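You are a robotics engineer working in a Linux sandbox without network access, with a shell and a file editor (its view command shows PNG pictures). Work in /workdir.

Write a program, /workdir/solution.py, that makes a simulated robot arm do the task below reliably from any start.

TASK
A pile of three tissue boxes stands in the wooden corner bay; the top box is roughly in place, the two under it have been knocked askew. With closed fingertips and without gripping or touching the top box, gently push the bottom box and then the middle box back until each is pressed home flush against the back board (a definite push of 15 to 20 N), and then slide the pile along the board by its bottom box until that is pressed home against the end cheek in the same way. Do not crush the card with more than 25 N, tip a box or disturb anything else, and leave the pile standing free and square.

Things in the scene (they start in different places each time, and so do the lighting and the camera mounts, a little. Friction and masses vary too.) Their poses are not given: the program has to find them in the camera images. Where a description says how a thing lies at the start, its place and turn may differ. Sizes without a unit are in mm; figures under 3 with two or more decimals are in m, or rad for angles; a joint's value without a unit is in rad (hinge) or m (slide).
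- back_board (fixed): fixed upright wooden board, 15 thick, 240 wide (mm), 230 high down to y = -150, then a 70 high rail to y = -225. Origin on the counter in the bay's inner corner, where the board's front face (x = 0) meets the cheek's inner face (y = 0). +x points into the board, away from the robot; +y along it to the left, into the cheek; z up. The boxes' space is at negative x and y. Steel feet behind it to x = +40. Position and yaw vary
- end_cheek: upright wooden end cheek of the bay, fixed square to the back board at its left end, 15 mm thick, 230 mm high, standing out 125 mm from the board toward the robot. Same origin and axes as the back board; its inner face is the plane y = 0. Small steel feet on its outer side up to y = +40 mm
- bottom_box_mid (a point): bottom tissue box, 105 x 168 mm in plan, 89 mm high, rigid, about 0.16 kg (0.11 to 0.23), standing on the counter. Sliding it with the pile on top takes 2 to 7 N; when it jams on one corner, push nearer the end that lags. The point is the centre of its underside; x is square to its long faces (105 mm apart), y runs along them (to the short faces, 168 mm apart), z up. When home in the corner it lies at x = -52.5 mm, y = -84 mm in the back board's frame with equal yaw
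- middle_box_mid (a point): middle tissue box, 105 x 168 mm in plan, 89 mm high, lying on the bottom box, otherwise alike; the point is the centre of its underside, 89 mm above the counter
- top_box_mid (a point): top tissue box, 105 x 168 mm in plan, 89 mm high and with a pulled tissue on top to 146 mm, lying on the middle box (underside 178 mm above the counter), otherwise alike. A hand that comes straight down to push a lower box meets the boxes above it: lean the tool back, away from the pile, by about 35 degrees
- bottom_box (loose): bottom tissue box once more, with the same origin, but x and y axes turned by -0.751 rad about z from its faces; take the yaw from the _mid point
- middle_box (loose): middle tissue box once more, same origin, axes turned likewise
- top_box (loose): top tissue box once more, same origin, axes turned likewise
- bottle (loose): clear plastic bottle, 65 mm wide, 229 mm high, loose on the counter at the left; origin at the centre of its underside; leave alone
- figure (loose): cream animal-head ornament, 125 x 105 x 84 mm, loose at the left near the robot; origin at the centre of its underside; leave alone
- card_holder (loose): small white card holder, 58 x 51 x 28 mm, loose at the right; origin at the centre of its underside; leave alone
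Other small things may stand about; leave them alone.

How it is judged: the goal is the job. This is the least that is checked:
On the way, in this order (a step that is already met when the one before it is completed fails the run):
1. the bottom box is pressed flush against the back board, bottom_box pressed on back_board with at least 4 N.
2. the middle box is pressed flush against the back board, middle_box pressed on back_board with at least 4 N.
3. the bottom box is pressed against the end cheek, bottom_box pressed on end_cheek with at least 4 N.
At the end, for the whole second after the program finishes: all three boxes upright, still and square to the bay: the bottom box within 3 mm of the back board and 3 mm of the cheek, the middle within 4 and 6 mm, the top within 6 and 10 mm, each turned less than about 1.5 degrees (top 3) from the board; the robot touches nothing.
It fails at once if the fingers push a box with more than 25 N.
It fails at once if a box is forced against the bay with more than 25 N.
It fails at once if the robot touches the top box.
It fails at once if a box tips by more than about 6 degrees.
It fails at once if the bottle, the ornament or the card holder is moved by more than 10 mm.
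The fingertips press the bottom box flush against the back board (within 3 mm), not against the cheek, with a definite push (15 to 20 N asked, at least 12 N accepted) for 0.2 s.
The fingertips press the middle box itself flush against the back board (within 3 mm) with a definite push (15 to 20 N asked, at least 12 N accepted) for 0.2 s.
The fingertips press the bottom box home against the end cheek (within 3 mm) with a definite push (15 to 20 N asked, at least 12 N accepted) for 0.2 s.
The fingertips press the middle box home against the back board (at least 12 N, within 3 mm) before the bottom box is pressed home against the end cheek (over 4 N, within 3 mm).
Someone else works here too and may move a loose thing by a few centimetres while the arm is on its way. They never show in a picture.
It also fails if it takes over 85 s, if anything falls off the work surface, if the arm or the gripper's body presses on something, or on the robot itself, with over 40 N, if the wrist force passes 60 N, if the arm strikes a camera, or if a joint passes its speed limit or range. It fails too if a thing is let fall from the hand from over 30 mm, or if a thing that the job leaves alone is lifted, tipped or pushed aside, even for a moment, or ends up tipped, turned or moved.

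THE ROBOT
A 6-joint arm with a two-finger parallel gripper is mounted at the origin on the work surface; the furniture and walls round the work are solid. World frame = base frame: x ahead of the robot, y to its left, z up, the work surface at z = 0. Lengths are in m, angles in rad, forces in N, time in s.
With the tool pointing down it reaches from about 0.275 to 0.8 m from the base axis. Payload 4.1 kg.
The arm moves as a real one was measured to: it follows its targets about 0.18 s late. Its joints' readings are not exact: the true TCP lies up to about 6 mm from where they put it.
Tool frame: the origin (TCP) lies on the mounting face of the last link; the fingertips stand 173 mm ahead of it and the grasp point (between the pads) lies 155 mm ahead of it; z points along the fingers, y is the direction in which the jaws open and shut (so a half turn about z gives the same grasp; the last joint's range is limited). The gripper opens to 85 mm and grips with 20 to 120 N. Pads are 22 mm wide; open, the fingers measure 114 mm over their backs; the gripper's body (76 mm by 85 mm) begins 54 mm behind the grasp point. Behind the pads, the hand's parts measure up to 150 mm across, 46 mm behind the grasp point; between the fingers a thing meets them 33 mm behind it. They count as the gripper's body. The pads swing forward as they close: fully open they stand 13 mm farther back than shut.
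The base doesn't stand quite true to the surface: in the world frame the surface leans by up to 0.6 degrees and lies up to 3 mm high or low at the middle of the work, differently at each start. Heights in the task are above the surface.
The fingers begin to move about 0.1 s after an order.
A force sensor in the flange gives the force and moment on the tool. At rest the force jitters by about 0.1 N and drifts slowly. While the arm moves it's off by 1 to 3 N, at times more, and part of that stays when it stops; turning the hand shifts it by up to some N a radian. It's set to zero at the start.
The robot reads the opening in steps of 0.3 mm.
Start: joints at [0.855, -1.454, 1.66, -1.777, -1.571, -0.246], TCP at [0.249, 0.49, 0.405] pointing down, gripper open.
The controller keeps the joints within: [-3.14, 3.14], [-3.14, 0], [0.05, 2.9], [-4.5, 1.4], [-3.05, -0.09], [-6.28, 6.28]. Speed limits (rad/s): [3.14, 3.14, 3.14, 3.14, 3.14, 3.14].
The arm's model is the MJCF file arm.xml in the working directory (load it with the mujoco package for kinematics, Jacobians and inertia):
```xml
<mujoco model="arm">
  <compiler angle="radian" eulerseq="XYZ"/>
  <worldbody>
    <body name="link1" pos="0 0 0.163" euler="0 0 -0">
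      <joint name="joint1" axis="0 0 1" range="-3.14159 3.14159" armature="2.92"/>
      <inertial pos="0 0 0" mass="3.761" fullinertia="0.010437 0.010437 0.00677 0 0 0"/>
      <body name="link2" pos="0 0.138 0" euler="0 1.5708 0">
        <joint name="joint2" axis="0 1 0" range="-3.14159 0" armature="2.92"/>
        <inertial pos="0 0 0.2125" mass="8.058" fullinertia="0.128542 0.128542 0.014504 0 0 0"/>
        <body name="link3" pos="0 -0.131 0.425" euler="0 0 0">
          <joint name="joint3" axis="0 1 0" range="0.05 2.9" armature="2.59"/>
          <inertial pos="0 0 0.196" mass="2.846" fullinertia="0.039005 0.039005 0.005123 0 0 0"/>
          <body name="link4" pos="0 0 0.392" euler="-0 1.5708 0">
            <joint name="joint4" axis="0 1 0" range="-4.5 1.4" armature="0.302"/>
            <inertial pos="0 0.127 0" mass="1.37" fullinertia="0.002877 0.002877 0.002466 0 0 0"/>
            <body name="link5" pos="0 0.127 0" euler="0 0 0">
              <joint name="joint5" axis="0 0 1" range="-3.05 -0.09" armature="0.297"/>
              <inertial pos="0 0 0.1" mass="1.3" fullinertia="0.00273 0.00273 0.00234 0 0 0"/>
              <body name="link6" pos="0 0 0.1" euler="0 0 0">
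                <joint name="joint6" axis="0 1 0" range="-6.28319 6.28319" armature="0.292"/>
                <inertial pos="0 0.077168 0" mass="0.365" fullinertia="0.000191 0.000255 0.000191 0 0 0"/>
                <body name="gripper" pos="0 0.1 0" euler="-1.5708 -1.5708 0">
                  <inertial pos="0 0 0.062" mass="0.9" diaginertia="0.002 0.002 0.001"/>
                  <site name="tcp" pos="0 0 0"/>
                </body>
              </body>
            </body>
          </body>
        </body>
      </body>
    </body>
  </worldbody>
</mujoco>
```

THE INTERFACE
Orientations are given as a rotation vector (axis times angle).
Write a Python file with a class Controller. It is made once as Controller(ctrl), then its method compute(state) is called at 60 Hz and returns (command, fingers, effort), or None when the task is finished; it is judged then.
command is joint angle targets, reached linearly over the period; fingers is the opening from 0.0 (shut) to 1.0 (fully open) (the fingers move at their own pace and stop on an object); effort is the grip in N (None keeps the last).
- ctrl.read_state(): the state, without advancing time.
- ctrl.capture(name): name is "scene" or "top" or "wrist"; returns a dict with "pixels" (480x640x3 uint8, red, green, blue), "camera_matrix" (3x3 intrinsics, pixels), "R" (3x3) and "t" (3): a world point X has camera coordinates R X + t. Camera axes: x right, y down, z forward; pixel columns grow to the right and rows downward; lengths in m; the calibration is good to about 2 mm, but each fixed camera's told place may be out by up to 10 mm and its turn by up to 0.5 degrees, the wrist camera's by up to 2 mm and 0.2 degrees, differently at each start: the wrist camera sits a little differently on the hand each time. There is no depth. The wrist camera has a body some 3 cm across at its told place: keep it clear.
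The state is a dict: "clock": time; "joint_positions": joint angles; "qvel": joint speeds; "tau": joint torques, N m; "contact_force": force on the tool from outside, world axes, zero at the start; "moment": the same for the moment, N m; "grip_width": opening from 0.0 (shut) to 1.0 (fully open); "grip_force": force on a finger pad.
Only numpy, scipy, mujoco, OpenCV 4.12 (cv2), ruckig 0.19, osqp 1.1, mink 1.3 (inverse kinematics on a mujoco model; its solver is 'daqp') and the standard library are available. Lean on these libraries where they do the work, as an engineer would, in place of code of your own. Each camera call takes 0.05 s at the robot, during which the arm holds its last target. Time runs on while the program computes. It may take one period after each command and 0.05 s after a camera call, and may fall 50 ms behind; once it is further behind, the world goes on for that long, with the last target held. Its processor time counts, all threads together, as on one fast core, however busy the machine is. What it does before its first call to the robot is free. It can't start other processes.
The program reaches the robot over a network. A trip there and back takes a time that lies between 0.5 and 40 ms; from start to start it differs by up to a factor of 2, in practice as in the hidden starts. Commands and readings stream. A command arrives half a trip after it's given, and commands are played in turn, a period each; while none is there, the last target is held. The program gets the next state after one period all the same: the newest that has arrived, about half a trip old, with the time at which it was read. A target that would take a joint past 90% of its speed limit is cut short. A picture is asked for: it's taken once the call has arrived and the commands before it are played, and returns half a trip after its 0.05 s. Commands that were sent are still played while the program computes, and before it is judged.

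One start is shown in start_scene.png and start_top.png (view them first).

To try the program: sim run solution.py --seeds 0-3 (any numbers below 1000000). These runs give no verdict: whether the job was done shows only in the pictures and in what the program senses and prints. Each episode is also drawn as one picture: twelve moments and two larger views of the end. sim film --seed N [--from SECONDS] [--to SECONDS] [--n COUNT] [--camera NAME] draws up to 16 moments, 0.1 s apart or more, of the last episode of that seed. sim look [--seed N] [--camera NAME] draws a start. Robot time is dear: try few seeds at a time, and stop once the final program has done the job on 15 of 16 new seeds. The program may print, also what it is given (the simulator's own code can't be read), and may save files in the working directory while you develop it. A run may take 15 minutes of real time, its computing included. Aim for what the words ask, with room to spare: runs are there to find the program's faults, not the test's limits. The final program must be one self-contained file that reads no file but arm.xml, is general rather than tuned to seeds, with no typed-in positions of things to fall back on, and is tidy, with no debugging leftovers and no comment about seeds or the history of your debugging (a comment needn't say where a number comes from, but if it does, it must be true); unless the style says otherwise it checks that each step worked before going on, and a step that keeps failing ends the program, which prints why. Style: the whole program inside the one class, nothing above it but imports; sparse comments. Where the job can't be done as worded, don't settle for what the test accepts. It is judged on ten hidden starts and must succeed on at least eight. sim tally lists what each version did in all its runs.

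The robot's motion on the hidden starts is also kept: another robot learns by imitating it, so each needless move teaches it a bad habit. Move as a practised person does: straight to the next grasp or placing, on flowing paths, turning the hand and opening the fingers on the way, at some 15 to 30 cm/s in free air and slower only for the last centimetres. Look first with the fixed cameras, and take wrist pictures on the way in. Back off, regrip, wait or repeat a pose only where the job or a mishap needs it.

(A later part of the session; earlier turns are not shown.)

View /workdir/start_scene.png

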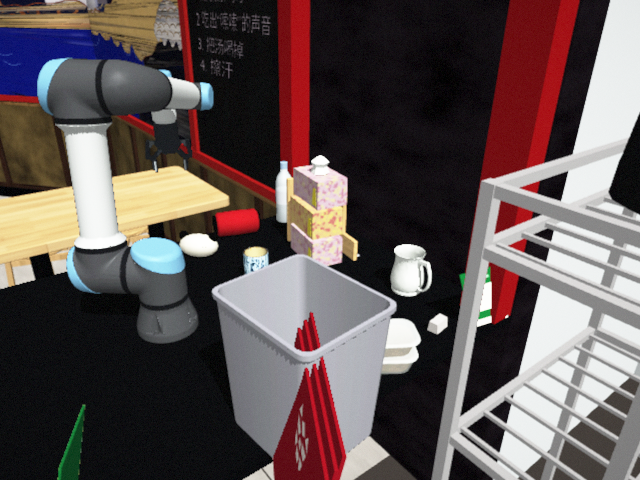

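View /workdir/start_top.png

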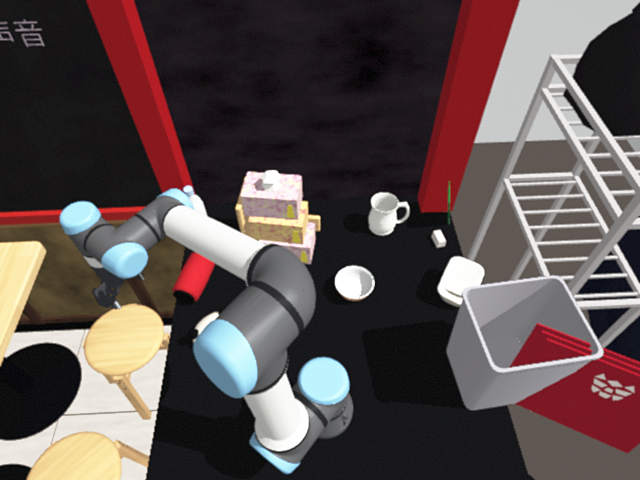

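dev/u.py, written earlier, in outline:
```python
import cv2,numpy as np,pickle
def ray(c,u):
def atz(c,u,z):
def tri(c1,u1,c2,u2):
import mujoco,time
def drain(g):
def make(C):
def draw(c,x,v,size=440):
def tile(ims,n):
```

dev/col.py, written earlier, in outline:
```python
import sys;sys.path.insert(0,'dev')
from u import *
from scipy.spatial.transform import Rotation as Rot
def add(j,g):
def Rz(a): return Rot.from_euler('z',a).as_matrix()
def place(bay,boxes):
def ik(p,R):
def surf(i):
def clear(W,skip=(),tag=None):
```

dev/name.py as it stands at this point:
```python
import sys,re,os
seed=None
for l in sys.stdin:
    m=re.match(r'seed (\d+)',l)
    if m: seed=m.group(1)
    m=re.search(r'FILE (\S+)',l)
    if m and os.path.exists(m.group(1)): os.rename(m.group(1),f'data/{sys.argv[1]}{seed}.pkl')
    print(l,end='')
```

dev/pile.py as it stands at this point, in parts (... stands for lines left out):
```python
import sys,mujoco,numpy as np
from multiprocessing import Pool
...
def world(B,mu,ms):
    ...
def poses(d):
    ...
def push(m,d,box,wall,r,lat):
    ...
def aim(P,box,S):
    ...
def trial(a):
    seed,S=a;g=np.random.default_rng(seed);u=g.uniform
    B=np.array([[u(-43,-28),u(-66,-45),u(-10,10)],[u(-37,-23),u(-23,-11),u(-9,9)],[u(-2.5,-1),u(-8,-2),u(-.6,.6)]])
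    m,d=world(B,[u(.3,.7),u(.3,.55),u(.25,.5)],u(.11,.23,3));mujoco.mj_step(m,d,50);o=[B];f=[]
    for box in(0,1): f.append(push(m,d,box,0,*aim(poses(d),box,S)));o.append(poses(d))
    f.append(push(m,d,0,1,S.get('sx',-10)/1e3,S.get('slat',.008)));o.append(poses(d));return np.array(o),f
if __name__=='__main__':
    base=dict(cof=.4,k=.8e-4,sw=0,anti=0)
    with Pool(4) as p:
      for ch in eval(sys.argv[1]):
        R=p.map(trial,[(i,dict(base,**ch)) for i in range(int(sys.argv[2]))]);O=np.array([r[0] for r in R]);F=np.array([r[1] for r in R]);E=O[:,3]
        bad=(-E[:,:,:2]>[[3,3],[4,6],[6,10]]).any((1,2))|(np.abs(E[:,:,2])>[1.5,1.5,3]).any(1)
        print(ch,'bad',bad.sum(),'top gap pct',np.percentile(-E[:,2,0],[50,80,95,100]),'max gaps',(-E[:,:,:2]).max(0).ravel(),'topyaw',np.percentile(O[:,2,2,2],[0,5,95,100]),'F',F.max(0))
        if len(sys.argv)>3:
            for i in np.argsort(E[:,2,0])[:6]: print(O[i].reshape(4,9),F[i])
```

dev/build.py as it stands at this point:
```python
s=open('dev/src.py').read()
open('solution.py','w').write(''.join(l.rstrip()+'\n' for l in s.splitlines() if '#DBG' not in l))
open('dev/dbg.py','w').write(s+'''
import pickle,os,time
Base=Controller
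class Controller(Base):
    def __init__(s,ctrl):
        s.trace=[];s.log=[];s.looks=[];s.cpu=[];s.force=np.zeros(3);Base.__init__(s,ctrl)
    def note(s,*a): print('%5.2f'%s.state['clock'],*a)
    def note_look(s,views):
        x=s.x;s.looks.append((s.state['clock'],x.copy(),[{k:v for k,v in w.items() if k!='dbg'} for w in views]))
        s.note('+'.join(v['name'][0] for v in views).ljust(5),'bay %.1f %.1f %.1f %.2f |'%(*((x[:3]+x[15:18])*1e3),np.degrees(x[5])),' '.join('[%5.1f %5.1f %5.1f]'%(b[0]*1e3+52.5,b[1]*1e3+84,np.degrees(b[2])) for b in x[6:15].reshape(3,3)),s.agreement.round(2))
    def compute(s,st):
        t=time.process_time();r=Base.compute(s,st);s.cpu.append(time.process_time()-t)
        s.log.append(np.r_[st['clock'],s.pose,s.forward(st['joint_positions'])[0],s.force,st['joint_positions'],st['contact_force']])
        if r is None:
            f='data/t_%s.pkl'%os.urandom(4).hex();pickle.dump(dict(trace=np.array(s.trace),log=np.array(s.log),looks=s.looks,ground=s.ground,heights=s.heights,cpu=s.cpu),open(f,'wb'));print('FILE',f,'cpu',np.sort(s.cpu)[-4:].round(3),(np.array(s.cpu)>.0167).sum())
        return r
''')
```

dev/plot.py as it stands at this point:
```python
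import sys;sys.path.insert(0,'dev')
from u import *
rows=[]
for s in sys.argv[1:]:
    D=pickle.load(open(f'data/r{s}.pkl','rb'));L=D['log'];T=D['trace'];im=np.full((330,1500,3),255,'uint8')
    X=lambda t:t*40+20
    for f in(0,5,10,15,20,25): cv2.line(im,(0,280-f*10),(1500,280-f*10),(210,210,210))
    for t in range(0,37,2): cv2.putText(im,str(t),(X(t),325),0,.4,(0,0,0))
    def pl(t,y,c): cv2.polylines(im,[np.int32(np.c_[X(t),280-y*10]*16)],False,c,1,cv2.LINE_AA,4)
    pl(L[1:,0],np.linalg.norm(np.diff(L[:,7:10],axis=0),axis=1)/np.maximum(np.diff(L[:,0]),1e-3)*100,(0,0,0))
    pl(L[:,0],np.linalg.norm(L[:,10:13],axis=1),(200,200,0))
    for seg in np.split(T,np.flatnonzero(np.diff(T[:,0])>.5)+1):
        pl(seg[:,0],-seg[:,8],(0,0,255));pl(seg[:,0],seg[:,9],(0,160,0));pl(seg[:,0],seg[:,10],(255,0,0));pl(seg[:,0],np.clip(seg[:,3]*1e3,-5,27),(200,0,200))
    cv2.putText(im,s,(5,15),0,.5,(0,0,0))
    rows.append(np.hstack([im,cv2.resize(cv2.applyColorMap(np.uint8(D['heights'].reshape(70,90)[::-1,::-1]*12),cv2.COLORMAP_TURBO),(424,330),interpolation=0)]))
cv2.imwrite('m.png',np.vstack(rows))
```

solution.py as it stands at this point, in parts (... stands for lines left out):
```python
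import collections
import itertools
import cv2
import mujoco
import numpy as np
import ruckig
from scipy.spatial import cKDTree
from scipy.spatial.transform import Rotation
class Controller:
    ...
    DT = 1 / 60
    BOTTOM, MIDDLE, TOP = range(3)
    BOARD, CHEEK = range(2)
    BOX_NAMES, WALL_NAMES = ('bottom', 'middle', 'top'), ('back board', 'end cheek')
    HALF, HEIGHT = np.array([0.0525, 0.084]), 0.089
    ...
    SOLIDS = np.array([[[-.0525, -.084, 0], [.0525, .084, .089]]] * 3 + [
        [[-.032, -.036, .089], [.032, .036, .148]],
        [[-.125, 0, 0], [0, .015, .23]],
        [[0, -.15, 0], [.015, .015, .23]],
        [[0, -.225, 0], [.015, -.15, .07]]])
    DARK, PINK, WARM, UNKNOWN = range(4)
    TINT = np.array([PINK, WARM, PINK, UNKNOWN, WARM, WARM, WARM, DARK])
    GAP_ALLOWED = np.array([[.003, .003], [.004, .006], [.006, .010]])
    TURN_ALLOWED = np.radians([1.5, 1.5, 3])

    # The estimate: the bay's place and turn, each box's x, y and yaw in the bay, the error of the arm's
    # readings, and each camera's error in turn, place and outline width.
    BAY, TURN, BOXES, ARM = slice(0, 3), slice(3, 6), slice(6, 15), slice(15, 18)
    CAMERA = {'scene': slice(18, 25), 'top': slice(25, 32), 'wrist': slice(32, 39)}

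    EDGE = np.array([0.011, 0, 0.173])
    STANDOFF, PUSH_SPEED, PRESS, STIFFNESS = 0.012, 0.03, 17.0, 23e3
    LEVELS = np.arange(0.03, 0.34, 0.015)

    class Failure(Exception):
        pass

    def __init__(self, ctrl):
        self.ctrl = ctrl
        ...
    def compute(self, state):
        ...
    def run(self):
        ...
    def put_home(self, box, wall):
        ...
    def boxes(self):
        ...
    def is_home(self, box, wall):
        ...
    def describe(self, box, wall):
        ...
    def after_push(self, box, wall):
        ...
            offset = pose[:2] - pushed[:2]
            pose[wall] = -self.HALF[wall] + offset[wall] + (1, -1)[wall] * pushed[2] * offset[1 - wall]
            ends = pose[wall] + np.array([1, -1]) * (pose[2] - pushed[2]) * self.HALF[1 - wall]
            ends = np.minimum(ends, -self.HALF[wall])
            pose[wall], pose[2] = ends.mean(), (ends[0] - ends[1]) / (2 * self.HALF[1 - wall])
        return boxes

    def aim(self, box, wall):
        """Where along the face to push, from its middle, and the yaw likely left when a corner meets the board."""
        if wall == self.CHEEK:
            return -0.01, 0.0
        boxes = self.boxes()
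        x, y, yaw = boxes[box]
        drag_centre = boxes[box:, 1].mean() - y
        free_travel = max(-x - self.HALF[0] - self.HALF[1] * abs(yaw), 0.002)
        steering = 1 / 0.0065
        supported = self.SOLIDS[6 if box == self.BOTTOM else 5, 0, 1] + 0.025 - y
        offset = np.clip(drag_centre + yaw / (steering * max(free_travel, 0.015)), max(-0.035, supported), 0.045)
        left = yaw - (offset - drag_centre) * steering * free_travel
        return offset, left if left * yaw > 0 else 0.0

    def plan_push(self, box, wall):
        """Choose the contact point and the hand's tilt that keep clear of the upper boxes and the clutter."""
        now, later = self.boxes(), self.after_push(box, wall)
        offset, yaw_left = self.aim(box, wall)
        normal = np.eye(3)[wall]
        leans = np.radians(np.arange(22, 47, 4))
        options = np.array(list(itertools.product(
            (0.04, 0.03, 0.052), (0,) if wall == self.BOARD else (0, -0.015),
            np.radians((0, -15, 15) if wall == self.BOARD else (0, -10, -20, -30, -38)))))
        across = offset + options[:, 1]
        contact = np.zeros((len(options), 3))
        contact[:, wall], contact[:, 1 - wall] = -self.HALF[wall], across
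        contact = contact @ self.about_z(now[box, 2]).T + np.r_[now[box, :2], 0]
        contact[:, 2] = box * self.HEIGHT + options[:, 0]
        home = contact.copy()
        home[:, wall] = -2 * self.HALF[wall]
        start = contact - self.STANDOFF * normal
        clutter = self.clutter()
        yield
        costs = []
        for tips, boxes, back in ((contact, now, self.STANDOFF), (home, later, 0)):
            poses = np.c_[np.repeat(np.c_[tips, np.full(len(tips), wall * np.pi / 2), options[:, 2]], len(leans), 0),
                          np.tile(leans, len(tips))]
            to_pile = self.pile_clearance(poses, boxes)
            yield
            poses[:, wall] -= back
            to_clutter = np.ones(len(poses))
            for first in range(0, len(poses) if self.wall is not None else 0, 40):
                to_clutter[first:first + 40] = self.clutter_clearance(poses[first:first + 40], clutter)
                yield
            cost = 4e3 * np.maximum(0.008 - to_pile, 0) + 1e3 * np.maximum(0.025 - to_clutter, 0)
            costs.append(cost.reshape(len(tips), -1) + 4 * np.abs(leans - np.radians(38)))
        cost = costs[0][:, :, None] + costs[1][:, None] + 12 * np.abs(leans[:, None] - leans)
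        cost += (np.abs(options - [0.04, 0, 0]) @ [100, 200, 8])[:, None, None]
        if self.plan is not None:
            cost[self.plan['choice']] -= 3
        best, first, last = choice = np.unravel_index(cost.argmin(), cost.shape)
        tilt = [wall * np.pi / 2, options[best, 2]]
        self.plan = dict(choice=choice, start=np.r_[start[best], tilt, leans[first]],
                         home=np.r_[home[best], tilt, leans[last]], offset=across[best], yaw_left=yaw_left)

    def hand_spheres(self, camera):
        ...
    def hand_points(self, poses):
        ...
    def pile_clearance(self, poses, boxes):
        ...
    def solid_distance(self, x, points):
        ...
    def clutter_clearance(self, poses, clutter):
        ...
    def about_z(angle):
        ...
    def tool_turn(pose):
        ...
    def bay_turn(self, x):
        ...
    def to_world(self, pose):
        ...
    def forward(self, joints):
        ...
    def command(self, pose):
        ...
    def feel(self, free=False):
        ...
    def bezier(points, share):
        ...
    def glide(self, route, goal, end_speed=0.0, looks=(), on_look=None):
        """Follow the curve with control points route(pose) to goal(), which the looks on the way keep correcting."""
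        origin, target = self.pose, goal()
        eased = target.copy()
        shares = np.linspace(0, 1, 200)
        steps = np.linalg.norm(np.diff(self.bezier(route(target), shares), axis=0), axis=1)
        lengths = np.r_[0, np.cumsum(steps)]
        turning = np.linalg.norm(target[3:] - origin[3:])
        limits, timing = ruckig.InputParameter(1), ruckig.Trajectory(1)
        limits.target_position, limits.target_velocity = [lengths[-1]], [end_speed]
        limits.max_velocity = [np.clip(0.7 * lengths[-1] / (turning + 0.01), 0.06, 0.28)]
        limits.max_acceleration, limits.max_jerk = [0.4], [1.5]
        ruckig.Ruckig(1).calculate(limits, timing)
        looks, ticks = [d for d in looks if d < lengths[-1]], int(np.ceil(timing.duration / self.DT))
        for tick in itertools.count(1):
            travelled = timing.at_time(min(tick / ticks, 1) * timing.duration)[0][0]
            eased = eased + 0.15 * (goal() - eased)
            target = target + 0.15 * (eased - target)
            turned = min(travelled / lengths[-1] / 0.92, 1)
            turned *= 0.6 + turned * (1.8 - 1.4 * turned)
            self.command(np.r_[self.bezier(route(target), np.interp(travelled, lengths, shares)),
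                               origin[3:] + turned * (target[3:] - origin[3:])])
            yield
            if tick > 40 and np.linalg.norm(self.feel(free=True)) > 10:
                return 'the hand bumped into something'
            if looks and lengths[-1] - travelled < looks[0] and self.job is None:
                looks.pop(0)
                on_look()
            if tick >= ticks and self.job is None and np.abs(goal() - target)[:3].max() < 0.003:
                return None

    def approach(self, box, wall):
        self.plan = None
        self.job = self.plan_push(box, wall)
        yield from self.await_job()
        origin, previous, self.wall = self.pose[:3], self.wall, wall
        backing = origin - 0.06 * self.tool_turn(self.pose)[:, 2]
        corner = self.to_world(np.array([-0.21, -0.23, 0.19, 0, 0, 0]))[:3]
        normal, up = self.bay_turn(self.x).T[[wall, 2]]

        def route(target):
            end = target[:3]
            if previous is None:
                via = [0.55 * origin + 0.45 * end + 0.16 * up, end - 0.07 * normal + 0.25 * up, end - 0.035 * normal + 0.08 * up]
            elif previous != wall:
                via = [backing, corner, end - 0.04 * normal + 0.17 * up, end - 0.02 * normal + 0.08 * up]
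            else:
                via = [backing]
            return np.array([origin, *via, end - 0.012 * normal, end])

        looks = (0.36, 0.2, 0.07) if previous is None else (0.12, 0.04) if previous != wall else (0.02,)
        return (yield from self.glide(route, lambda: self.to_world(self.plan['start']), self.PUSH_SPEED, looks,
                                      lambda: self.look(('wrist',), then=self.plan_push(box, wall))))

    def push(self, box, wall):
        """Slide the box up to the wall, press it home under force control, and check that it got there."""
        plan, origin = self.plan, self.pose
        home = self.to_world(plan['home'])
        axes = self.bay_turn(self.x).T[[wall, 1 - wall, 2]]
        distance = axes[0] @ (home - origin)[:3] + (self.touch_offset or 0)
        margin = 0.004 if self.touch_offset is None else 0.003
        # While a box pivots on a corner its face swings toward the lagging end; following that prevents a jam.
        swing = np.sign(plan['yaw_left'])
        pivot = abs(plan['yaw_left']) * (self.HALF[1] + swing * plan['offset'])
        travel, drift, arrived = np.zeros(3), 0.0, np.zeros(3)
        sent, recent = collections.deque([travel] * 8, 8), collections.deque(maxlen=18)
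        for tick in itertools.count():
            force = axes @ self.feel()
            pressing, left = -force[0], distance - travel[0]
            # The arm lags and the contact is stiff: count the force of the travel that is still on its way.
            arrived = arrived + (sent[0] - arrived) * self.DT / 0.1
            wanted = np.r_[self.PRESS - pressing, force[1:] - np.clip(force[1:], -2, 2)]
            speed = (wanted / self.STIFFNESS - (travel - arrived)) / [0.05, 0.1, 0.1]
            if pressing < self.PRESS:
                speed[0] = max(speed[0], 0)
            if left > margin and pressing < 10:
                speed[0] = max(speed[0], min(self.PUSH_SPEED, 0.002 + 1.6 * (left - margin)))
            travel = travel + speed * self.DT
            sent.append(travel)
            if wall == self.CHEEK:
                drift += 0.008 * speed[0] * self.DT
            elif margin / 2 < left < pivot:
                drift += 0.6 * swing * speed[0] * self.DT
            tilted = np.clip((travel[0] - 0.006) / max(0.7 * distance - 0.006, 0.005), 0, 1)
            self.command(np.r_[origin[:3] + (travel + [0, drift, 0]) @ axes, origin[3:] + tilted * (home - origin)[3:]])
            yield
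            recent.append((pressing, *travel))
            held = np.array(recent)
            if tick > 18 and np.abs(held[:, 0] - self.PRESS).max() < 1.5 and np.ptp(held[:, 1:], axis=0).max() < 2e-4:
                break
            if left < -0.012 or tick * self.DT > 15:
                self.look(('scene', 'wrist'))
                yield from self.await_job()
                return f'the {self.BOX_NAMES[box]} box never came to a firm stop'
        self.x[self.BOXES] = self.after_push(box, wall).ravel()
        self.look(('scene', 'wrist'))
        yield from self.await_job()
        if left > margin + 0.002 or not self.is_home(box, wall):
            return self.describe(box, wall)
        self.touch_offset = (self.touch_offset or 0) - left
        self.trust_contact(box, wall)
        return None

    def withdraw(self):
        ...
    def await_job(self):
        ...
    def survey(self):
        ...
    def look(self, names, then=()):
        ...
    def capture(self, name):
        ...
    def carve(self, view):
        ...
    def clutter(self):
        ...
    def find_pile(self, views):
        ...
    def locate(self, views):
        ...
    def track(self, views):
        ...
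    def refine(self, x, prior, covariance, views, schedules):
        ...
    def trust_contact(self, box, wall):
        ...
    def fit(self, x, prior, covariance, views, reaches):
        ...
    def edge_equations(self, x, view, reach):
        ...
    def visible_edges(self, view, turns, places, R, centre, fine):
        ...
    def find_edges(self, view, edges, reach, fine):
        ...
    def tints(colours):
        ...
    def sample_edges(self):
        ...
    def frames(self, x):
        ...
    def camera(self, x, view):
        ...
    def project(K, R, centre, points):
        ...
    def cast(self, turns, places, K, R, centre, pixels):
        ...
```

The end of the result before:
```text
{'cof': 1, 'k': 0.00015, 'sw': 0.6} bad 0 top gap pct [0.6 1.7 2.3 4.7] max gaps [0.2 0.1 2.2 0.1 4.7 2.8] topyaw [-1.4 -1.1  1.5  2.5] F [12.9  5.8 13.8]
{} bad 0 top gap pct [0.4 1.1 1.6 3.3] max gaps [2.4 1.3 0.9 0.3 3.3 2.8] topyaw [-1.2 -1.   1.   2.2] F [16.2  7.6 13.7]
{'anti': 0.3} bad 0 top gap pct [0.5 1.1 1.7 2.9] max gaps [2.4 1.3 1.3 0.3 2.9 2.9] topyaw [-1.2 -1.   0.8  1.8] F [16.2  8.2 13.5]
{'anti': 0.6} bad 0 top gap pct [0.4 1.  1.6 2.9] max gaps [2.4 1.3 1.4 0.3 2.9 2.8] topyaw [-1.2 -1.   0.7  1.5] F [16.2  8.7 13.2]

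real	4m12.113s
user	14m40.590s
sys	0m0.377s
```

```bash
cd /workdir; python - <<'E'
s=open('dev/pile.py').read()
s=s.replace("    lat=0\n","    if 'lim' in S: r=np.clip(S['mid'][box]+S['K']*np.degrees(a),*S['lim'][box])\n    lat=0\n")
s=s.replace("for i in np.argsort(E[:,2,0])[:6]","for i in list(np.argsort(E[:,2,0])[:2])+list(np.argsort(E[:,0,0])[:1])+list(np.argsort(-F[:,0])[:2])")
open('dev/pile.py','w').write(s)
E
time python dev/pile.py "[dict(anti=.3,mid=(8,12),K=4,lim=((-22,25),(-15,35))),dict(anti=.3,mid=(8,12),K=5,lim=((-30,35),(-22,40)),lat0=.15)]" 100 v
```

```text
{'anti': 0.3, 'mid': (8, 12), 'K': 4, 'lim': ((-22, 25), (-15, 35))} bad 0 top gap pct [0.5 0.9 1.5 2.4] max gaps [1.5 0.8 1.  0.1 2.4 3.1] topyaw [-1.2 -1.1  0.6  1.1] F [16.1 11.4 13. ]
[[-37.9 -56.4   8.7 -23.7 -21.8  -9.   -1.8  -2.6   0.4]
 [  0.  -61.3   0.   -8.5 -25.1  -6.   -0.8  -4.9   0.8]
 [ -0.  -61.3  -0.    0.  -17.2   0.   -1.3  -1.    1.1]
 [ -0.    0.   -0.   -1.   -0.   -0.   -2.4  -1.7   0.1]] [15.2  4.2 10.6]
[[-41.1 -55.5   2.  -36.6 -21.2   7.7  -2.4  -7.2   0.5]
 [  0.  -56.7  -0.   -5.1 -22.9   6.3  -0.2  -9.6  -0.1]
 [ -0.  -56.8   0.    0.  -26.4   0.   -1.5 -11.9  -1. ]
 [ -0.    0.   -0.   -0.6  -0.   -0.   -2.   -0.2  -0. ]] [9.8 4.5 8.5]
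[[-41.2 -60.6  -1.9 -23.4 -21.1   6.4  -2.3  -6.    0.2]
 [ -6.5 -54.2   4.5  -8.  -16.5   8.5  -0.3  -3.3  -0.2]
 [ -6.5 -54.2   4.5   0.  -20.6   0.   -1.2  -6.1  -0.8]
 [ -1.5  -0.8   0.9  -0.1  -0.1  -0.   -0.1  -0.1  -0. ]] [16.1  7.3 10.3]
[[-41.2 -60.6  -1.9 -23.4 -21.1   6.4  -2.3  -6.    0.2]
 [ -6.5 -54.2   4.5  -8.  -16.5   8.5  -0.3  -3.3  -0.2]
 [ -6.5 -54.2   4.5   0.  -20.6   0.   -1.2  -6.1  -0.8]
 [ -1.5  -0.8   0.9  -0.1  -0.1  -0.   -0.1  -0.1  -0. ]] [16.1  7.3 10.3]
[[-33.8 -53.9   0.4 -36.9 -16.4   8.4  -1.9  -7.9  -0.3]
 [ -0.  -51.4   0.   -8.9 -11.4   8.6  -0.3  -5.2  -0.2]
 [ -0.  -51.5   0.    0.  -19.    0.   -1.2 -10.3  -0.8]
 [ -0.    0.   -0.   -0.1  -0.   -0.   -0.6  -1.   -0.1]] [16.   6.1 10.2]
{'anti': 0.3, 'mid': (8, 12), 'K': 5, 'lim': ((-30, 35), (-22, 40)), 'lat0': 0.15} bad 0 top gap pct [0.5 1.  1.7 3. ] max gaps [ 0.  -0.   1.   0.1  3.   3.1] topyaw [-1.4 -1.   0.5  1.1] F [14.7 10.2 13.5]
[[-32.5 -59.4  -7.6 -32.5 -11.8   5.2  -2.5  -6.8  -0.2]
 [ -0.4 -48.8   0.3 -15.2  -9.4  12.5  -0.6  -2.7   0.5]
 [ -0.4 -48.8   0.3   0.  -21.3   0.   -2.1 -12.9  -1.4]
 [ -0.    0.   -0.   -0.5  -0.   -0.   -3.   -2.1  -1.4]] [ 9.6  4.3 13.5]
[[-33.4 -60.3  -9.2 -36.8 -13.2   7.4  -1.6  -3.6   0.1]
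 [  0.  -49.2  -0.  -21.4 -10.7  14.8  -1.1  -0.9   1. ]
 [ -0.  -49.3   0.    0.  -25.    0.   -1.3 -11.8  -0.8]
 [ -0.    0.    0.   -1.   -0.1  -0.   -2.2  -0.6  -0.1]] [ 8.7  4.5 11. ]
[[-38.  -57.5   1.5 -29.9 -16.2   1.3  -1.2  -7.5   0.3]
 [  0.  -52.3   0.   -0.5 -12.    0.5  -0.1  -5.5  -0.1]
 [ -0.  -52.3   0.    0.  -12.3   0.   -0.2  -5.7  -0.1]
 [ -0.    0.    0.   -0.2  -0.   -0.   -0.2  -1.5   0.1]] [ 8.5  0.  11. ]
[[-36.8 -63.3   0.3 -32.8 -15.8  -1.2  -2.   -5.9  -0.5]
 [ -0.  -57.2   0.   -2.3 -10.9  -1.6  -0.   -2.    0. ]
 [ -0.  -57.2  -0.    0.   -9.1   0.   -0.2  -0.7   0.1]
 [ -0.    0.   -0.   -0.1  -0.   -0.   -0.   -1.2   0. ]] [14.7  0.  12. ]
[[-41.2 -60.6  -1.9 -23.4 -21.1   6.4  -2.3  -6.    0.2]
 [ -3.4 -49.9   2.4  -6.2 -13.3   6.3  -0.6  -1.8  -0.4]
 [ -3.4 -49.9   2.4   0.  -16.1   0.   -1.3  -4.1  -0.9]
 [ -0.    0.   -0.   -0.1  -0.   -0.   -0.1  -0.2   0. ]] [14.6  5.9 11.3]

real	2m12.918s
user	7m39.369s
sys	0m0.455s
```

```bash
cd /workdir; python - <<'E'
s=open('dev/src.py').read()
a=s.index("    def aim(");b=s.index("    def plan_push")
s=s[:a]+'''    def aim(self, box, wall):
        """Where along the face to push, from its middle, and the sideways drift per length of push."""
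        x, y, yaw = self.boxes()[box]
        if wall == self.CHEEK:
            # Both keep the sliding box lightly against the back board.
            return -0.01, 0.008
        # Push nearer the end that lags; the load above and the board's support both lie to the left.
        offset = np.clip(0.014 + 0.24 * yaw, -0.018, 0.035)
        if box == self.BOTTOM or yaw > -0.03:
            return offset, 0.0
        # Drifting toward the cheek keeps the turning middle box from dragging the top one off the board.
        room = -y - self.HALF[1] + self.HALF[0] * yaw - 0.003
        return offset, np.clip(room / max(-x - self.HALF[0], 0.005), 0, 0.3)

'''+s[b:]
s=s.replace("offset, yaw_left = self.aim","offset, drift = self.aim").replace("offset=across[best], yaw_left=yaw_left)","drift=drift)")
s=s.replace("yawleft %.1f","drift %.2f").replace("leans[last], yaw_left])),","leans[last]]), drift),")
a=s.index("        # While a box pivots");b=s.index("        travel, drift, arrived")
s=s[:a]+s[b:]
s=s.replace("""            if left > margin and pressing < 10:
                speed[0] = max(speed[0], min(self.PUSH_SPEED, 0.002 + 1.6 * (left - margin)))
""","""            if left > margin and pressing < self.SLIDING_LIMIT[wall]:
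                speed[0] = max(speed[0], np.interp(left - margin, *self.SPEED_PROFILE[wall]))
""")
s=s.replace("""            if wall == self.CHEEK:
                drift += 0.008 * speed[0] * self.DT
            elif margin / 2 < left < pivot:
                drift += 0.6 * swing * speed[0] * self.DT
""","""            if travel[0] > self.STANDOFF and left > margin:
                drift += plan['drift'] * speed[0] * self.DT
""")
s=s.replace("""    EDGE = np.array([0.011, 0, 0.173])
    STANDOFF, PUSH_SPEED, PRESS, STIFFNESS = 0.012, 0.03, 17.0, 23e3
""","""    EDGE = np.array([0.009, 0, 0.170])
    STANDOFF, PUSH_SPEED, PRESS = 0.012, 0.035, 17.5
    # Per wall: stiffness along, across and above the push; the most force that still counts as sliding; and speed
    # against the distance left. A box may wedge on a corner in its last centimetre to the board.
    STIFFNESS = np.array([[23e3, 18e3, 18e3], [16e3, 18e3, 18e3]])
    SLIDING_LIMIT = (10, 13)
    SPEED_PROFILE = (((0, .007, .02), (.002, .005, PUSH_SPEED)), ((0, .015), (.003, PUSH_SPEED)))
""")
s=s.replace("wanted / self.STIFFNESS -","wanted / self.STIFFNESS[wall] -")
s=s.replace("limits.max_acceleration, limits.max_jerk = [0.4], [1.5]","limits.max_acceleration, limits.min_acceleration, limits.max_jerk = [0.5], [-0.25], [2.0]")
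s=s.replace("looks = (0.36, 0.2, 0.07) if previous is None else (0.12, 0.04) if previous != wall else (0.02,)","looks = (0.26, 0.07) if previous is None else (0.07,) if previous != wall else (0.025,)")
s=s.replace("tick * self.DT > 15","tick * self.DT > 20")
s=s.replace("""            yield
            if tick > 40""","""            self.path.append(self.pose) #DBG
            yield
            if tick > 40""")
open('dev/src.py','w').write(s)
s=open('dev/build.py').read().replace("s.trace=[];","s.trace=[];s.path=[];")
open('dev/build.py','w').write(s)
E
cat > dev/chk.py <<'E'
# clearance of the recorded arm motion to the measured clutter and the estimated pile
import sys;sys.path.insert(0,'dev')
from u import *
import col
for s in sys.argv[1:]:
    D=pickle.load(open(f'data/r{s}.pkl','rb'));L=D['log'];W={};when={};lt=np.array([l[0] for l in D['looks']])
    T=D['trace']
    for l in L[::6]:
        i=max(np.searchsorted(lt,l[0])-1,0);x=D['looks'][i][1]
        col.place([*(x[:2]+x[15:17]),x[5]],x[6:15].reshape(3,3));col.d.qpos[:]=l[13:19];old=dict(W)
        col.clear(W,[(a,'r_'+b) for a in('bot','mid') for b in('pad','link','knuck','body','cam')])
        for k in W:
            if W[k]!=old.get(k): when[k]=round(float(l[0]),1)
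    print(s,{k:v+(when[k],) for k,v in W.items() if v[0]<30 and k!='table'},'push starts',T[np.r_[True,np.diff(T[:,0])>.5],0].round(1))
E
python dev/build.py; sim run dev/dbg.py --seeds 2-5 | python dev/name.py r; python dev/chk.py 0 1 2 3 4 5; python dev/plot.py 2 3 4 5
```

View /workdir/m.png

```text
seed 2: ran (28.3 s, 0.05 s of it while the program computed)
  peaks (forces smoothed over 0.04 s; joint_speed as a share of its limit): {'wrist_N': 17.06, 'joint_speed': 0.56}
  printed:
     0.00 s+t   bay 692.4 143.9 0.3 -13.46 | [-33.7 -51.9  -8.9] [-34.6 -17.1  -4.9] [ -0.8  -5.4   0.9] [0.62 0.63 0.75 0.8 ]
     0.33 plan 0 0 off -18 z 40 roll 0 lean 38 38 drift 0.00 clear [   9. 1000.    9. 1000.]
     2.33 w     bay 693.4 134.6 1.1 -13.88 | [-32.0 -49.0  -9.1] [-32.0 -15.5  -6.1] [  0.7  -5.5   0.4] [0.86 0.82 0.76 0.48]
     2.39 plan 0 0 off -18 z 52 roll 0 lean 30 38 drift 0.00 clear [ 3. 28. 10.  6.]
     3.15 w     bay 694.4 134.9 0.4 -13.90 | [-32.3 -49.8  -8.8] [-32.7 -15.8  -6.0] [ -0.6  -5.5   0.6] [0.92 0.85 0.83 0.78]
     3.22 plan 0 0 off -18 z 52 roll 0 lean 30 38 drift 0.00 clear [ 3. 28. 10.  6.]
    10.90 pressed 0 0 time 7.2 over 2.4 dist 46.5 peak 17.4 [-16.9  -2.5   3.2] [48.9 -0.   0.7]
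    11.28 s+w   bay 695.2 135.5 -0.5 -13.86 | [  0.7 -41.5   0.9] [ -5.4  -8.3   3.8] [ -1.1  -3.5   2.1] [0.75 0.83 0.77 0.73]
    11.36 plan 1 0 off 28 z 40 roll 0 lean 38 38 drift 0.00 clear [13. 30. 12. 30.]
    12.47 w     bay 694.7 136.9 -0.2 -13.36 | [  0.2 -41.4   0.3] [ -5.6  -7.8   3.3] [ -6.2   1.2   3.2] [0.91 0.84 0.82 0.82]
    12.53 plan 1 0 off 28 z 40 roll 0 lean 38 38 drift 0.00 clear [12. 30. 12. 30.]
    17.15 pressed 1 0 time 4.4 over -1.8 dist 21.5 peak 17.1 [-16.4  -1.    3.6] [19.7  0.   0.7]
    17.52 s+w   bay 694.6 136.8 -0.0 -13.31 | [  0.5 -41.6   0.4] [  0.6 -10.5   0.5] [  0.4  -4.6   0.3] [0.77 0.76 0.79 0.81]
    17.67 plan 0 1 off -10 z 40 roll 0 lean 38 38 drift 0.01 clear [14. 30. 11. 30.]
    19.95 w     bay 696.2 135.7 -0.8 -13.14 | [ -0.2 -42.2   0.4] [  0.3 -10.9   0.1] [  0.1  -3.8   0.1] [0.7  0.77 0.8  0.74]
    20.08 plan 0 1 off -10 z 40 roll 0 lean 38 38 drift 0.01 clear [14. 30. 11. 30.]
    24.53 pressed 0 1 time 4.0 over -0.5 dist 54.8 peak 17.2 [-16.7  -2.5   2.2] [54.4 -0.5  0.4]
    24.90 s+w   bay 696.3 136.0 -1.0 -13.15 | [ -0.0  -0.2   0.2] [  0.3  -0.5  -0.1] [  1.8  -0.2  -0.5] [0.89 0.84 0.76 0.71]
    26.94 s+t+w bay 696.5 135.3 -0.7 -13.12 | [ -0.5  -1.6   0.3] [ -0.6  -1.8   0.2] [ -0.3  -0.7   0.4] [0.86 0.74 0.61 0.8 ]
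    Done: the pile stands square in the corner.
    FILE data/t_52a5622a.pkl cpu [0.026 0.029 0.036 0.455] 5
seed 3: ran (29.1 s)
  peaks (forces smoothed over 0.04 s; joint_speed as a share of its limit): {'wrist_N': 17.53, 'joint_speed': 0.57}
  printed:
     0.00 s+t   bay 628.4 162.7 -0.5 -3.73 | [-42.2 -58.2  -6.6] [-27.4 -22.2  -0.1] [ -1.5  -4.6  -0.1] [0.58 0.69 0.73 0.86]
     0.28 plan 0 0 off -14 z 40 roll 0 lean 38 38 drift 0.00 clear [  11. 1000.   11. 1000.]
     2.26 w     bay 625.4 158.9 0.6 -3.68 | [-32.3 -56.2  -8.0] [-17.0 -20.3   0.0] [  8.9  -4.4  -0.5] [0.94 0.78 0.72 0.38]
     2.33 plan 0 0 off -18 z 52 roll 0 lean 34 38 drift 0.00 clear [ 8. 22. 11. -1.]
     3.08 w     bay 635.8 157.7 0.6 -3.89 | [-42.6 -58.0  -7.6] [-27.5 -21.9   0.1] [ -1.8  -4.2  -0.4] [0.94 0.81 0.82 0.4 ]
     3.15 plan 0 0 off -18 z 52 roll 0 lean 34 38 drift 0.00 clear [ 8. 22. 11. -1.]
    10.13 pressed 0 0 time 6.5 over -0.4 dist 56.2 peak 17.0 [-16.6   0.4   3. ] [55.8  0.   0.8]
    10.51 s+w   bay 635.5 158.1 0.3 -3.94 | [ -0.6 -51.1  -0.2] [ -5.1 -16.2   4.8] [ -1.1  -1.4   0.4] [0.75 0.79 0.66 0.72]
    10.59 plan 1 0 off 35 z 40 roll 0 lean 38 38 drift 0.00 clear [12. 30. 11. 30.]
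    11.73 w     bay 635.8 157.4 0.2 -4.11 | [ -0.4 -50.3   0.1] [ -4.9 -15.5   5.0] [ -6.1   1.5   4.8] [0.88 0.83 0.68 0.82]
    11.80 plan 1 0 off 35 z 40 roll 0 lean 38 38 drift 0.00 clear [12. 30. 12. 30.]
    17.55 pressed 1 0 time 5.5 over 0.8 dist 19.3 peak 17.3 [-16.6  -1.1   3.5] [20.1  0.   0.8]
    17.92 s+w   bay 635.7 157.4 -0.0 -4.07 | [ -0.1 -50.6   0.1] [  0.3 -19.6   0.2] [  0.3  -4.4  -0.1] [0.76 0.75 0.72 0.88]
    18.07 plan 0 1 off -10 z 40 roll 0 lean 34 38 drift 0.01 clear [12. 30. 11. 30.]
    20.35 w     bay 636.6 156.0 -0.1 -4.01 | [  0.5 -50.2  -0.1] [  0.6 -19.8  -0.2] [  0.1  -5.2   0.0] [0.84 0.86 0.76 0.77]
    20.48 plan 0 1 off -10 z 40 roll 0 lean 34 38 drift 0.01 clear [12. 30. 11. 30.]
    25.33 pressed 0 1 time 4.4 over 0.7 dist 62.6 peak 17.1 [-16.8  -2.5   1.9] [63.3 -0.2  0. ]
    25.70 s+w   bay 637.3 156.3 -0.7 -4.02 | [  0.1   0.2   0.4] [  0.1   0.3  -0.0] [ -0.2   0.0   0.0] [0.77 0.77 0.5  0.84]
    27.74 s+t+w bay 637.3 156.4 -0.6 -4.01 | [ -0.4  -1.5   0.4] [ -1.0  -1.4   0.0] [ -1.4  -0.4   0.1] [0.83 0.75 0.74 0.78]
    Done: the pile stands square in the corner.
    FILE data/t_25318bda.pkl cpu [0.033 0.045 0.081 0.408] 7
seed 4: ran (25.52 s)
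  peaks (forces smoothed over 0.04 s; joint_speed as a share of its limit): {'wrist_N': 30.44, 'joint_speed': 0.29}
  printed:
     0.00 s+t   bay 655.7 226.9 0.0 -13.04 | [-33.0 -59.0  -6.1] [-23.8 -16.6   0.6] [  0.4  -3.7   0.5] [0.73 0.65 0.8  0.77]
     0.27 plan 0 0 off -11 z 40 roll 0 lean 38 38 drift 0.00 clear [  11. 1000.   11. 1000.]
     2.00 w     bay 663.8 226.0 2.7 -12.98 | [-23.5 -56.3  -7.0] [-13.7 -13.9   0.0] [-13.1  -3.6  -0.3] [0.89 0.78 0.75 0.49]
     2.07 plan 0 0 off -15 z 52 roll -15 lean 34 38 drift 0.00 clear [11. 30.  9. 23.]
     2.85 w     bay 664.5 226.0 1.8 -12.97 | [-23.4 -58.6  -7.1] [-14.0 -15.8  -0.3] [  9.2  -2.0   0.1] [0.87 0.8  0.46 0.2 ]
     2.92 plan 0 0 off -16 z 52 roll -15 lean 34 38 drift 0.00 clear [11. 30. 11. 22.]
    12.68 pressed 0 0 time 9.2 over 9.3 dist 37.0 peak 17.0 [-16.5  -1.5   3.5] [46.2 -0.   0.6]
    13.03 s+w   bay 673.4 223.9 1.7 -13.23 | [  1.7 -53.3   0.3] [ -2.5  -9.9   4.3] [  1.2  -1.7   1.3] [0.74 0.73 0.74 0.59]
    13.12 plan 1 0 off 32 z 40 roll 0 lean 38 38 drift 0.00 clear [12. 30. 12. 30.]
    14.23 w     bay 675.3 223.4 1.1 -13.04 | [ -0.6 -51.8   0.1] [ -4.6 -10.0   4.4] [ -0.3   0.0   0.3] [0.9  0.86 0.88 0.78]
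    14.30 plan 1 0 off 32 z 40 roll 0 lean 38 38 drift 0.00 clear [12. 30. 12. 30.]
    16.15 pressed 1 0 time 1.6 over -10.3 dist 28.1 peak 31.3 [-16.7  -1.4   4. ] [17.7 -0.1  0.6]
    16.50 s+w   bay 675.3 223.3 0.6 -13.07 | [ -0.4 -52.5   0.4] [  0.1 -14.0   0.5] [  0.6  -4.5   0.3] [0.87 0.68 0.85 0.81]
    Not home: the middle box is -0.1 mm from the back board, turned 0.5 degrees
    16.58 plan 1 0 off 16 z 40 roll 0 lean 38 38 drift 0.00 clear [13. 30. 12. 30.]
    17.35 w     bay 675.3 223.0 0.8 -13.06 | [ -0.7 -51.3   0.2] [ -0.1 -13.8   0.4] [  0.0  -3.8   0.2] [0.81 0.77 0.86 0.85]
    17.42 plan 1 0 off 16 z 40 roll 0 lean 38 38 drift 0.00 clear [12. 30. 12. 30.]
    19.02 pressed 1 0 time 1.4 over -10.5 dist 21.4 peak 32.3 [-16.2  -2.3   4.1] [10.9 -0.2  0.6]
    19.37 s+w   bay 675.2 223.2 0.5 -13.07 | [ -0.2 -52.2   0.4] [  0.3 -14.1   0.5] [  0.7  -4.6   0.2] [0.87 0.69 0.85 0.83]
    Not home: the middle box is -0.3 mm from the back board, turned 0.5 degrees
    19.45 plan 1 0 off 16 z 40 roll 0 lean 38 38 drift 0.00 clear [13. 30. 12. 30.]
    20.18 w     bay 675.2 223.2 0.3 -13.06 | [ -0.3 -51.9   0.2] [ -0.2 -14.5   0.4] [  0.1  -3.5   0.2] [0.85 0.79 0.85 0.85]
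    20.25 plan 1 0 off 16 z 40 roll 0 lean 38 38 drift 0.00 clear [12. 30. 12. 30.]
    22.33 pressed 1 0 time 1.9 over -10.2 dist 21.4 peak 31.1 [-16.9  -2.4   3.8] [11.2 -0.2  0.7]
    22.68 s+w   bay 675.2 223.2 0.4 -13.07 | [ -0.2 -52.3   0.4] [  0.2 -14.2   0.5] [  0.8  -4.5   0.3] [0.87 0.64 0.86 0.84]
    Not home: the middle box is -0.2 mm from the back board, turned 0.5 degrees
    Stopped: three tries at the middle box failed: the middle box is -0.2 mm from the back board, turned 0.5 degrees
    FILE data/t_af962ee3.pkl cpu [0.024 0.024 0.087 0.38 ] 6
seed 5: ran (27.63 s)
  peaks (forces smoothed over 0.04 s; joint_speed as a share of its limit): {'wrist_N': 23.63, 'joint_speed': 0.44}
  printed:
     0.00 s+t   bay 650.7 183.8 -0.3 -9.69 | [-41.6 -59.4  -8.7] [-36.7 -12.2  -3.7] [ -0.1  -2.6   0.3] [0.56 0.66 0.61 0.8 ]
     0.28 plan 0 0 off -18 z 40 roll 0 lean 38 38 drift 0.00 clear [  10. 1000.   11. 1000.]
     2.44 w     bay 655.2 182.8 0.0 -9.73 | [-33.1 -55.0  -9.5] [-27.5 -11.0  -5.1] [  9.0  -2.6  -0.1] [0.24 0.51 0.78 0.07]
     2.51 plan 0 0 off -18 z 52 roll 0 lean 34 38 drift 0.00 clear [ 7. 24. 11.  2.]
     2.99 w     bay 657.7 183.1 1.3 -9.68 | [-36.3 -59.6  -9.8] [-30.9 -12.9  -5.1] [  5.9  -2.5  -0.1] [0.47 0.73 0.5  0.18]
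     3.06 plan 0 0 off -18 z 52 roll 0 lean 34 38 drift 0.00 clear [ 7. 23. 11.  3.]
    11.18 pressed 0 0 time 7.6 over 4.0 dist 50.5 peak 17.1 [-16.2  -1.8   3.5] [54.5 -0.   0.7]
    11.54 s+w   bay 662.8 181.8 0.5 -9.98 | [  1.0 -50.0   0.5] [ -3.3  -4.1   4.3] [ -0.4  -1.9   1.2] [0.75 0.73 0.67 0.65]
    11.62 plan 1 0 off 30 z 40 roll 0 lean 38 38 drift 0.00 clear [12. 30. 12. 30.]
    12.78 w     bay 663.2 182.0 0.9 -9.67 | [ -0.6 -49.5   0.3] [ -4.2  -3.4   3.7] [ -4.0   0.8   3.6] [0.91 0.86 0.76 0.82]
    12.85 plan 1 0 off 30 z 40 roll 0 lean 38 38 drift 0.00 clear [13. 30. 12. 30.]
    16.05 pressed 1 0 time 3.0 over -5.6 dist 22.0 peak 23.7 [-16.4  -1.4   3.6] [16.4 -0.   0.8]
    16.42 s+w   bay 663.2 181.9 0.7 -9.63 | [ -0.4 -50.4   0.4] [  0.1  -6.2   0.7] [  0.5  -2.9   0.0] [0.72 0.68 0.73 0.81]
    Not home: the middle box is -0.1 mm from the back board, turned 0.7 degrees
    16.50 plan 1 0 off 17 z 40 roll 0 lean 38 38 drift 0.00 clear [13. 30. 12. 30.]
    17.26 w     bay 663.2 181.6 0.7 -9.62 | [ -0.6 -48.8   0.1] [ -0.2  -6.3   0.4] [  0.1  -2.9   0.1] [0.8  0.71 0.87 0.84]
    17.32 plan 1 0 off 16 z 40 roll 0 lean 38 38 drift 0.00 clear [12. 30. 12. 30.]
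    20.26 pressed 1 0 time 2.7 over -5.8 dist 16.2 peak 24.4 [-16.8  -2.1   3.5] [10.4 -0.1  0.7]
    20.62 s+w   bay 663.0 181.9 0.6 -9.61 | [ -0.2 -50.1   0.4] [  0.5  -6.5   0.4] [  0.7  -2.0   0.1] [0.72 0.76 0.77 0.85]
    Not home: the middle box is -0.5 mm from the back board, turned 0.4 degrees
    20.71 plan 1 0 off 16 z 40 roll 0 lean 38 38 drift 0.00 clear [12. 30. 12. 30.]
    21.46 w     bay 663.0 181.7 0.8 -9.60 | [ -0.4 -49.4   0.3] [  0.1  -6.6   0.5] [  0.2  -2.9   0.1] [0.81 0.8  0.9  0.86]
    21.52 plan 1 0 off 16 z 40 roll 0 lean 38 38 drift 0.00 clear [12. 30. 12. 30.]
    24.43 pressed 1 0 time 2.7 over -5.6 dist 15.9 peak 24.0 [-16.3  -2.3   3.7] [10.3 -0.1  0.7]
    24.79 s+w   bay 663.0 181.8 0.8 -9.60 | [ -0.1 -49.9   0.4] [  0.5  -6.4   0.4] [  0.6  -2.0   0.2] [0.75 0.75 0.8  0.85]
    Not home: the middle box is -0.5 mm from the back board, turned 0.4 degrees
    Stopped: three tries at the middle box failed: the middle box is -0.5 mm from the back board, turned 0.4 degrees
    FILE data/t_00a42bc5.pkl cpu [0.022 0.023 0.026 0.421] 5
seed 2 drawn, picture: /workdir/pics/film_23_2.png
seed 3 drawn, picture: /workdir/pics/film_23_3.png
seed 4 drawn, picture: /workdir/pics/film_23_4.png
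seed 5 drawn, picture: /workdir/pics/film_23_5.png
4 run
0 {'mug': (2, 'knuck', 20.4), 'cheek': (18, 'knuck', 11.7), 'rail': (23, 'knuck', 23.0), 'top': (0, 'cam', 24.5)} push starts [ 3.8 13.  20.4]
1 {'cheek': (23, 'knuck', 14.9), 'rail': (7, 'knuck', 22.8), 'top': (9, 'cam', 11.0)} push starts [ 3.5 12.3 19.2]
2 {'mug': (-2, 'body', 20.8), 'can': (27, 'w2', 5.1), 'cheek': (16, 'knuck', 17.4), 'rail': (6, 'knuck', 23.1), 'top': (8, 'cam', 15.9)} push starts [ 3.7 12.8 20.6]
3 {'mug': (9, 'body', 21.1), 'can': (22, 'body', 3.7), 'cheek': (18, 'knuck', 16.0), 'rail': (6, 'knuck', 23.9), 'top': (7, 'cam', 24.3)} push starts [ 3.7 12.  21. ]
4 {'cheek': (18, 'knuck', 15.6), 'top': (13, 'cam', 11.2)} push starts [ 3.4 14.5 17.6 20.5]
5 {'cheek': (19, 'knuck', 14.8), 'top': (11, 'cam', 15.1)} push starts [ 3.6 13.1 17.5 21.7]
```

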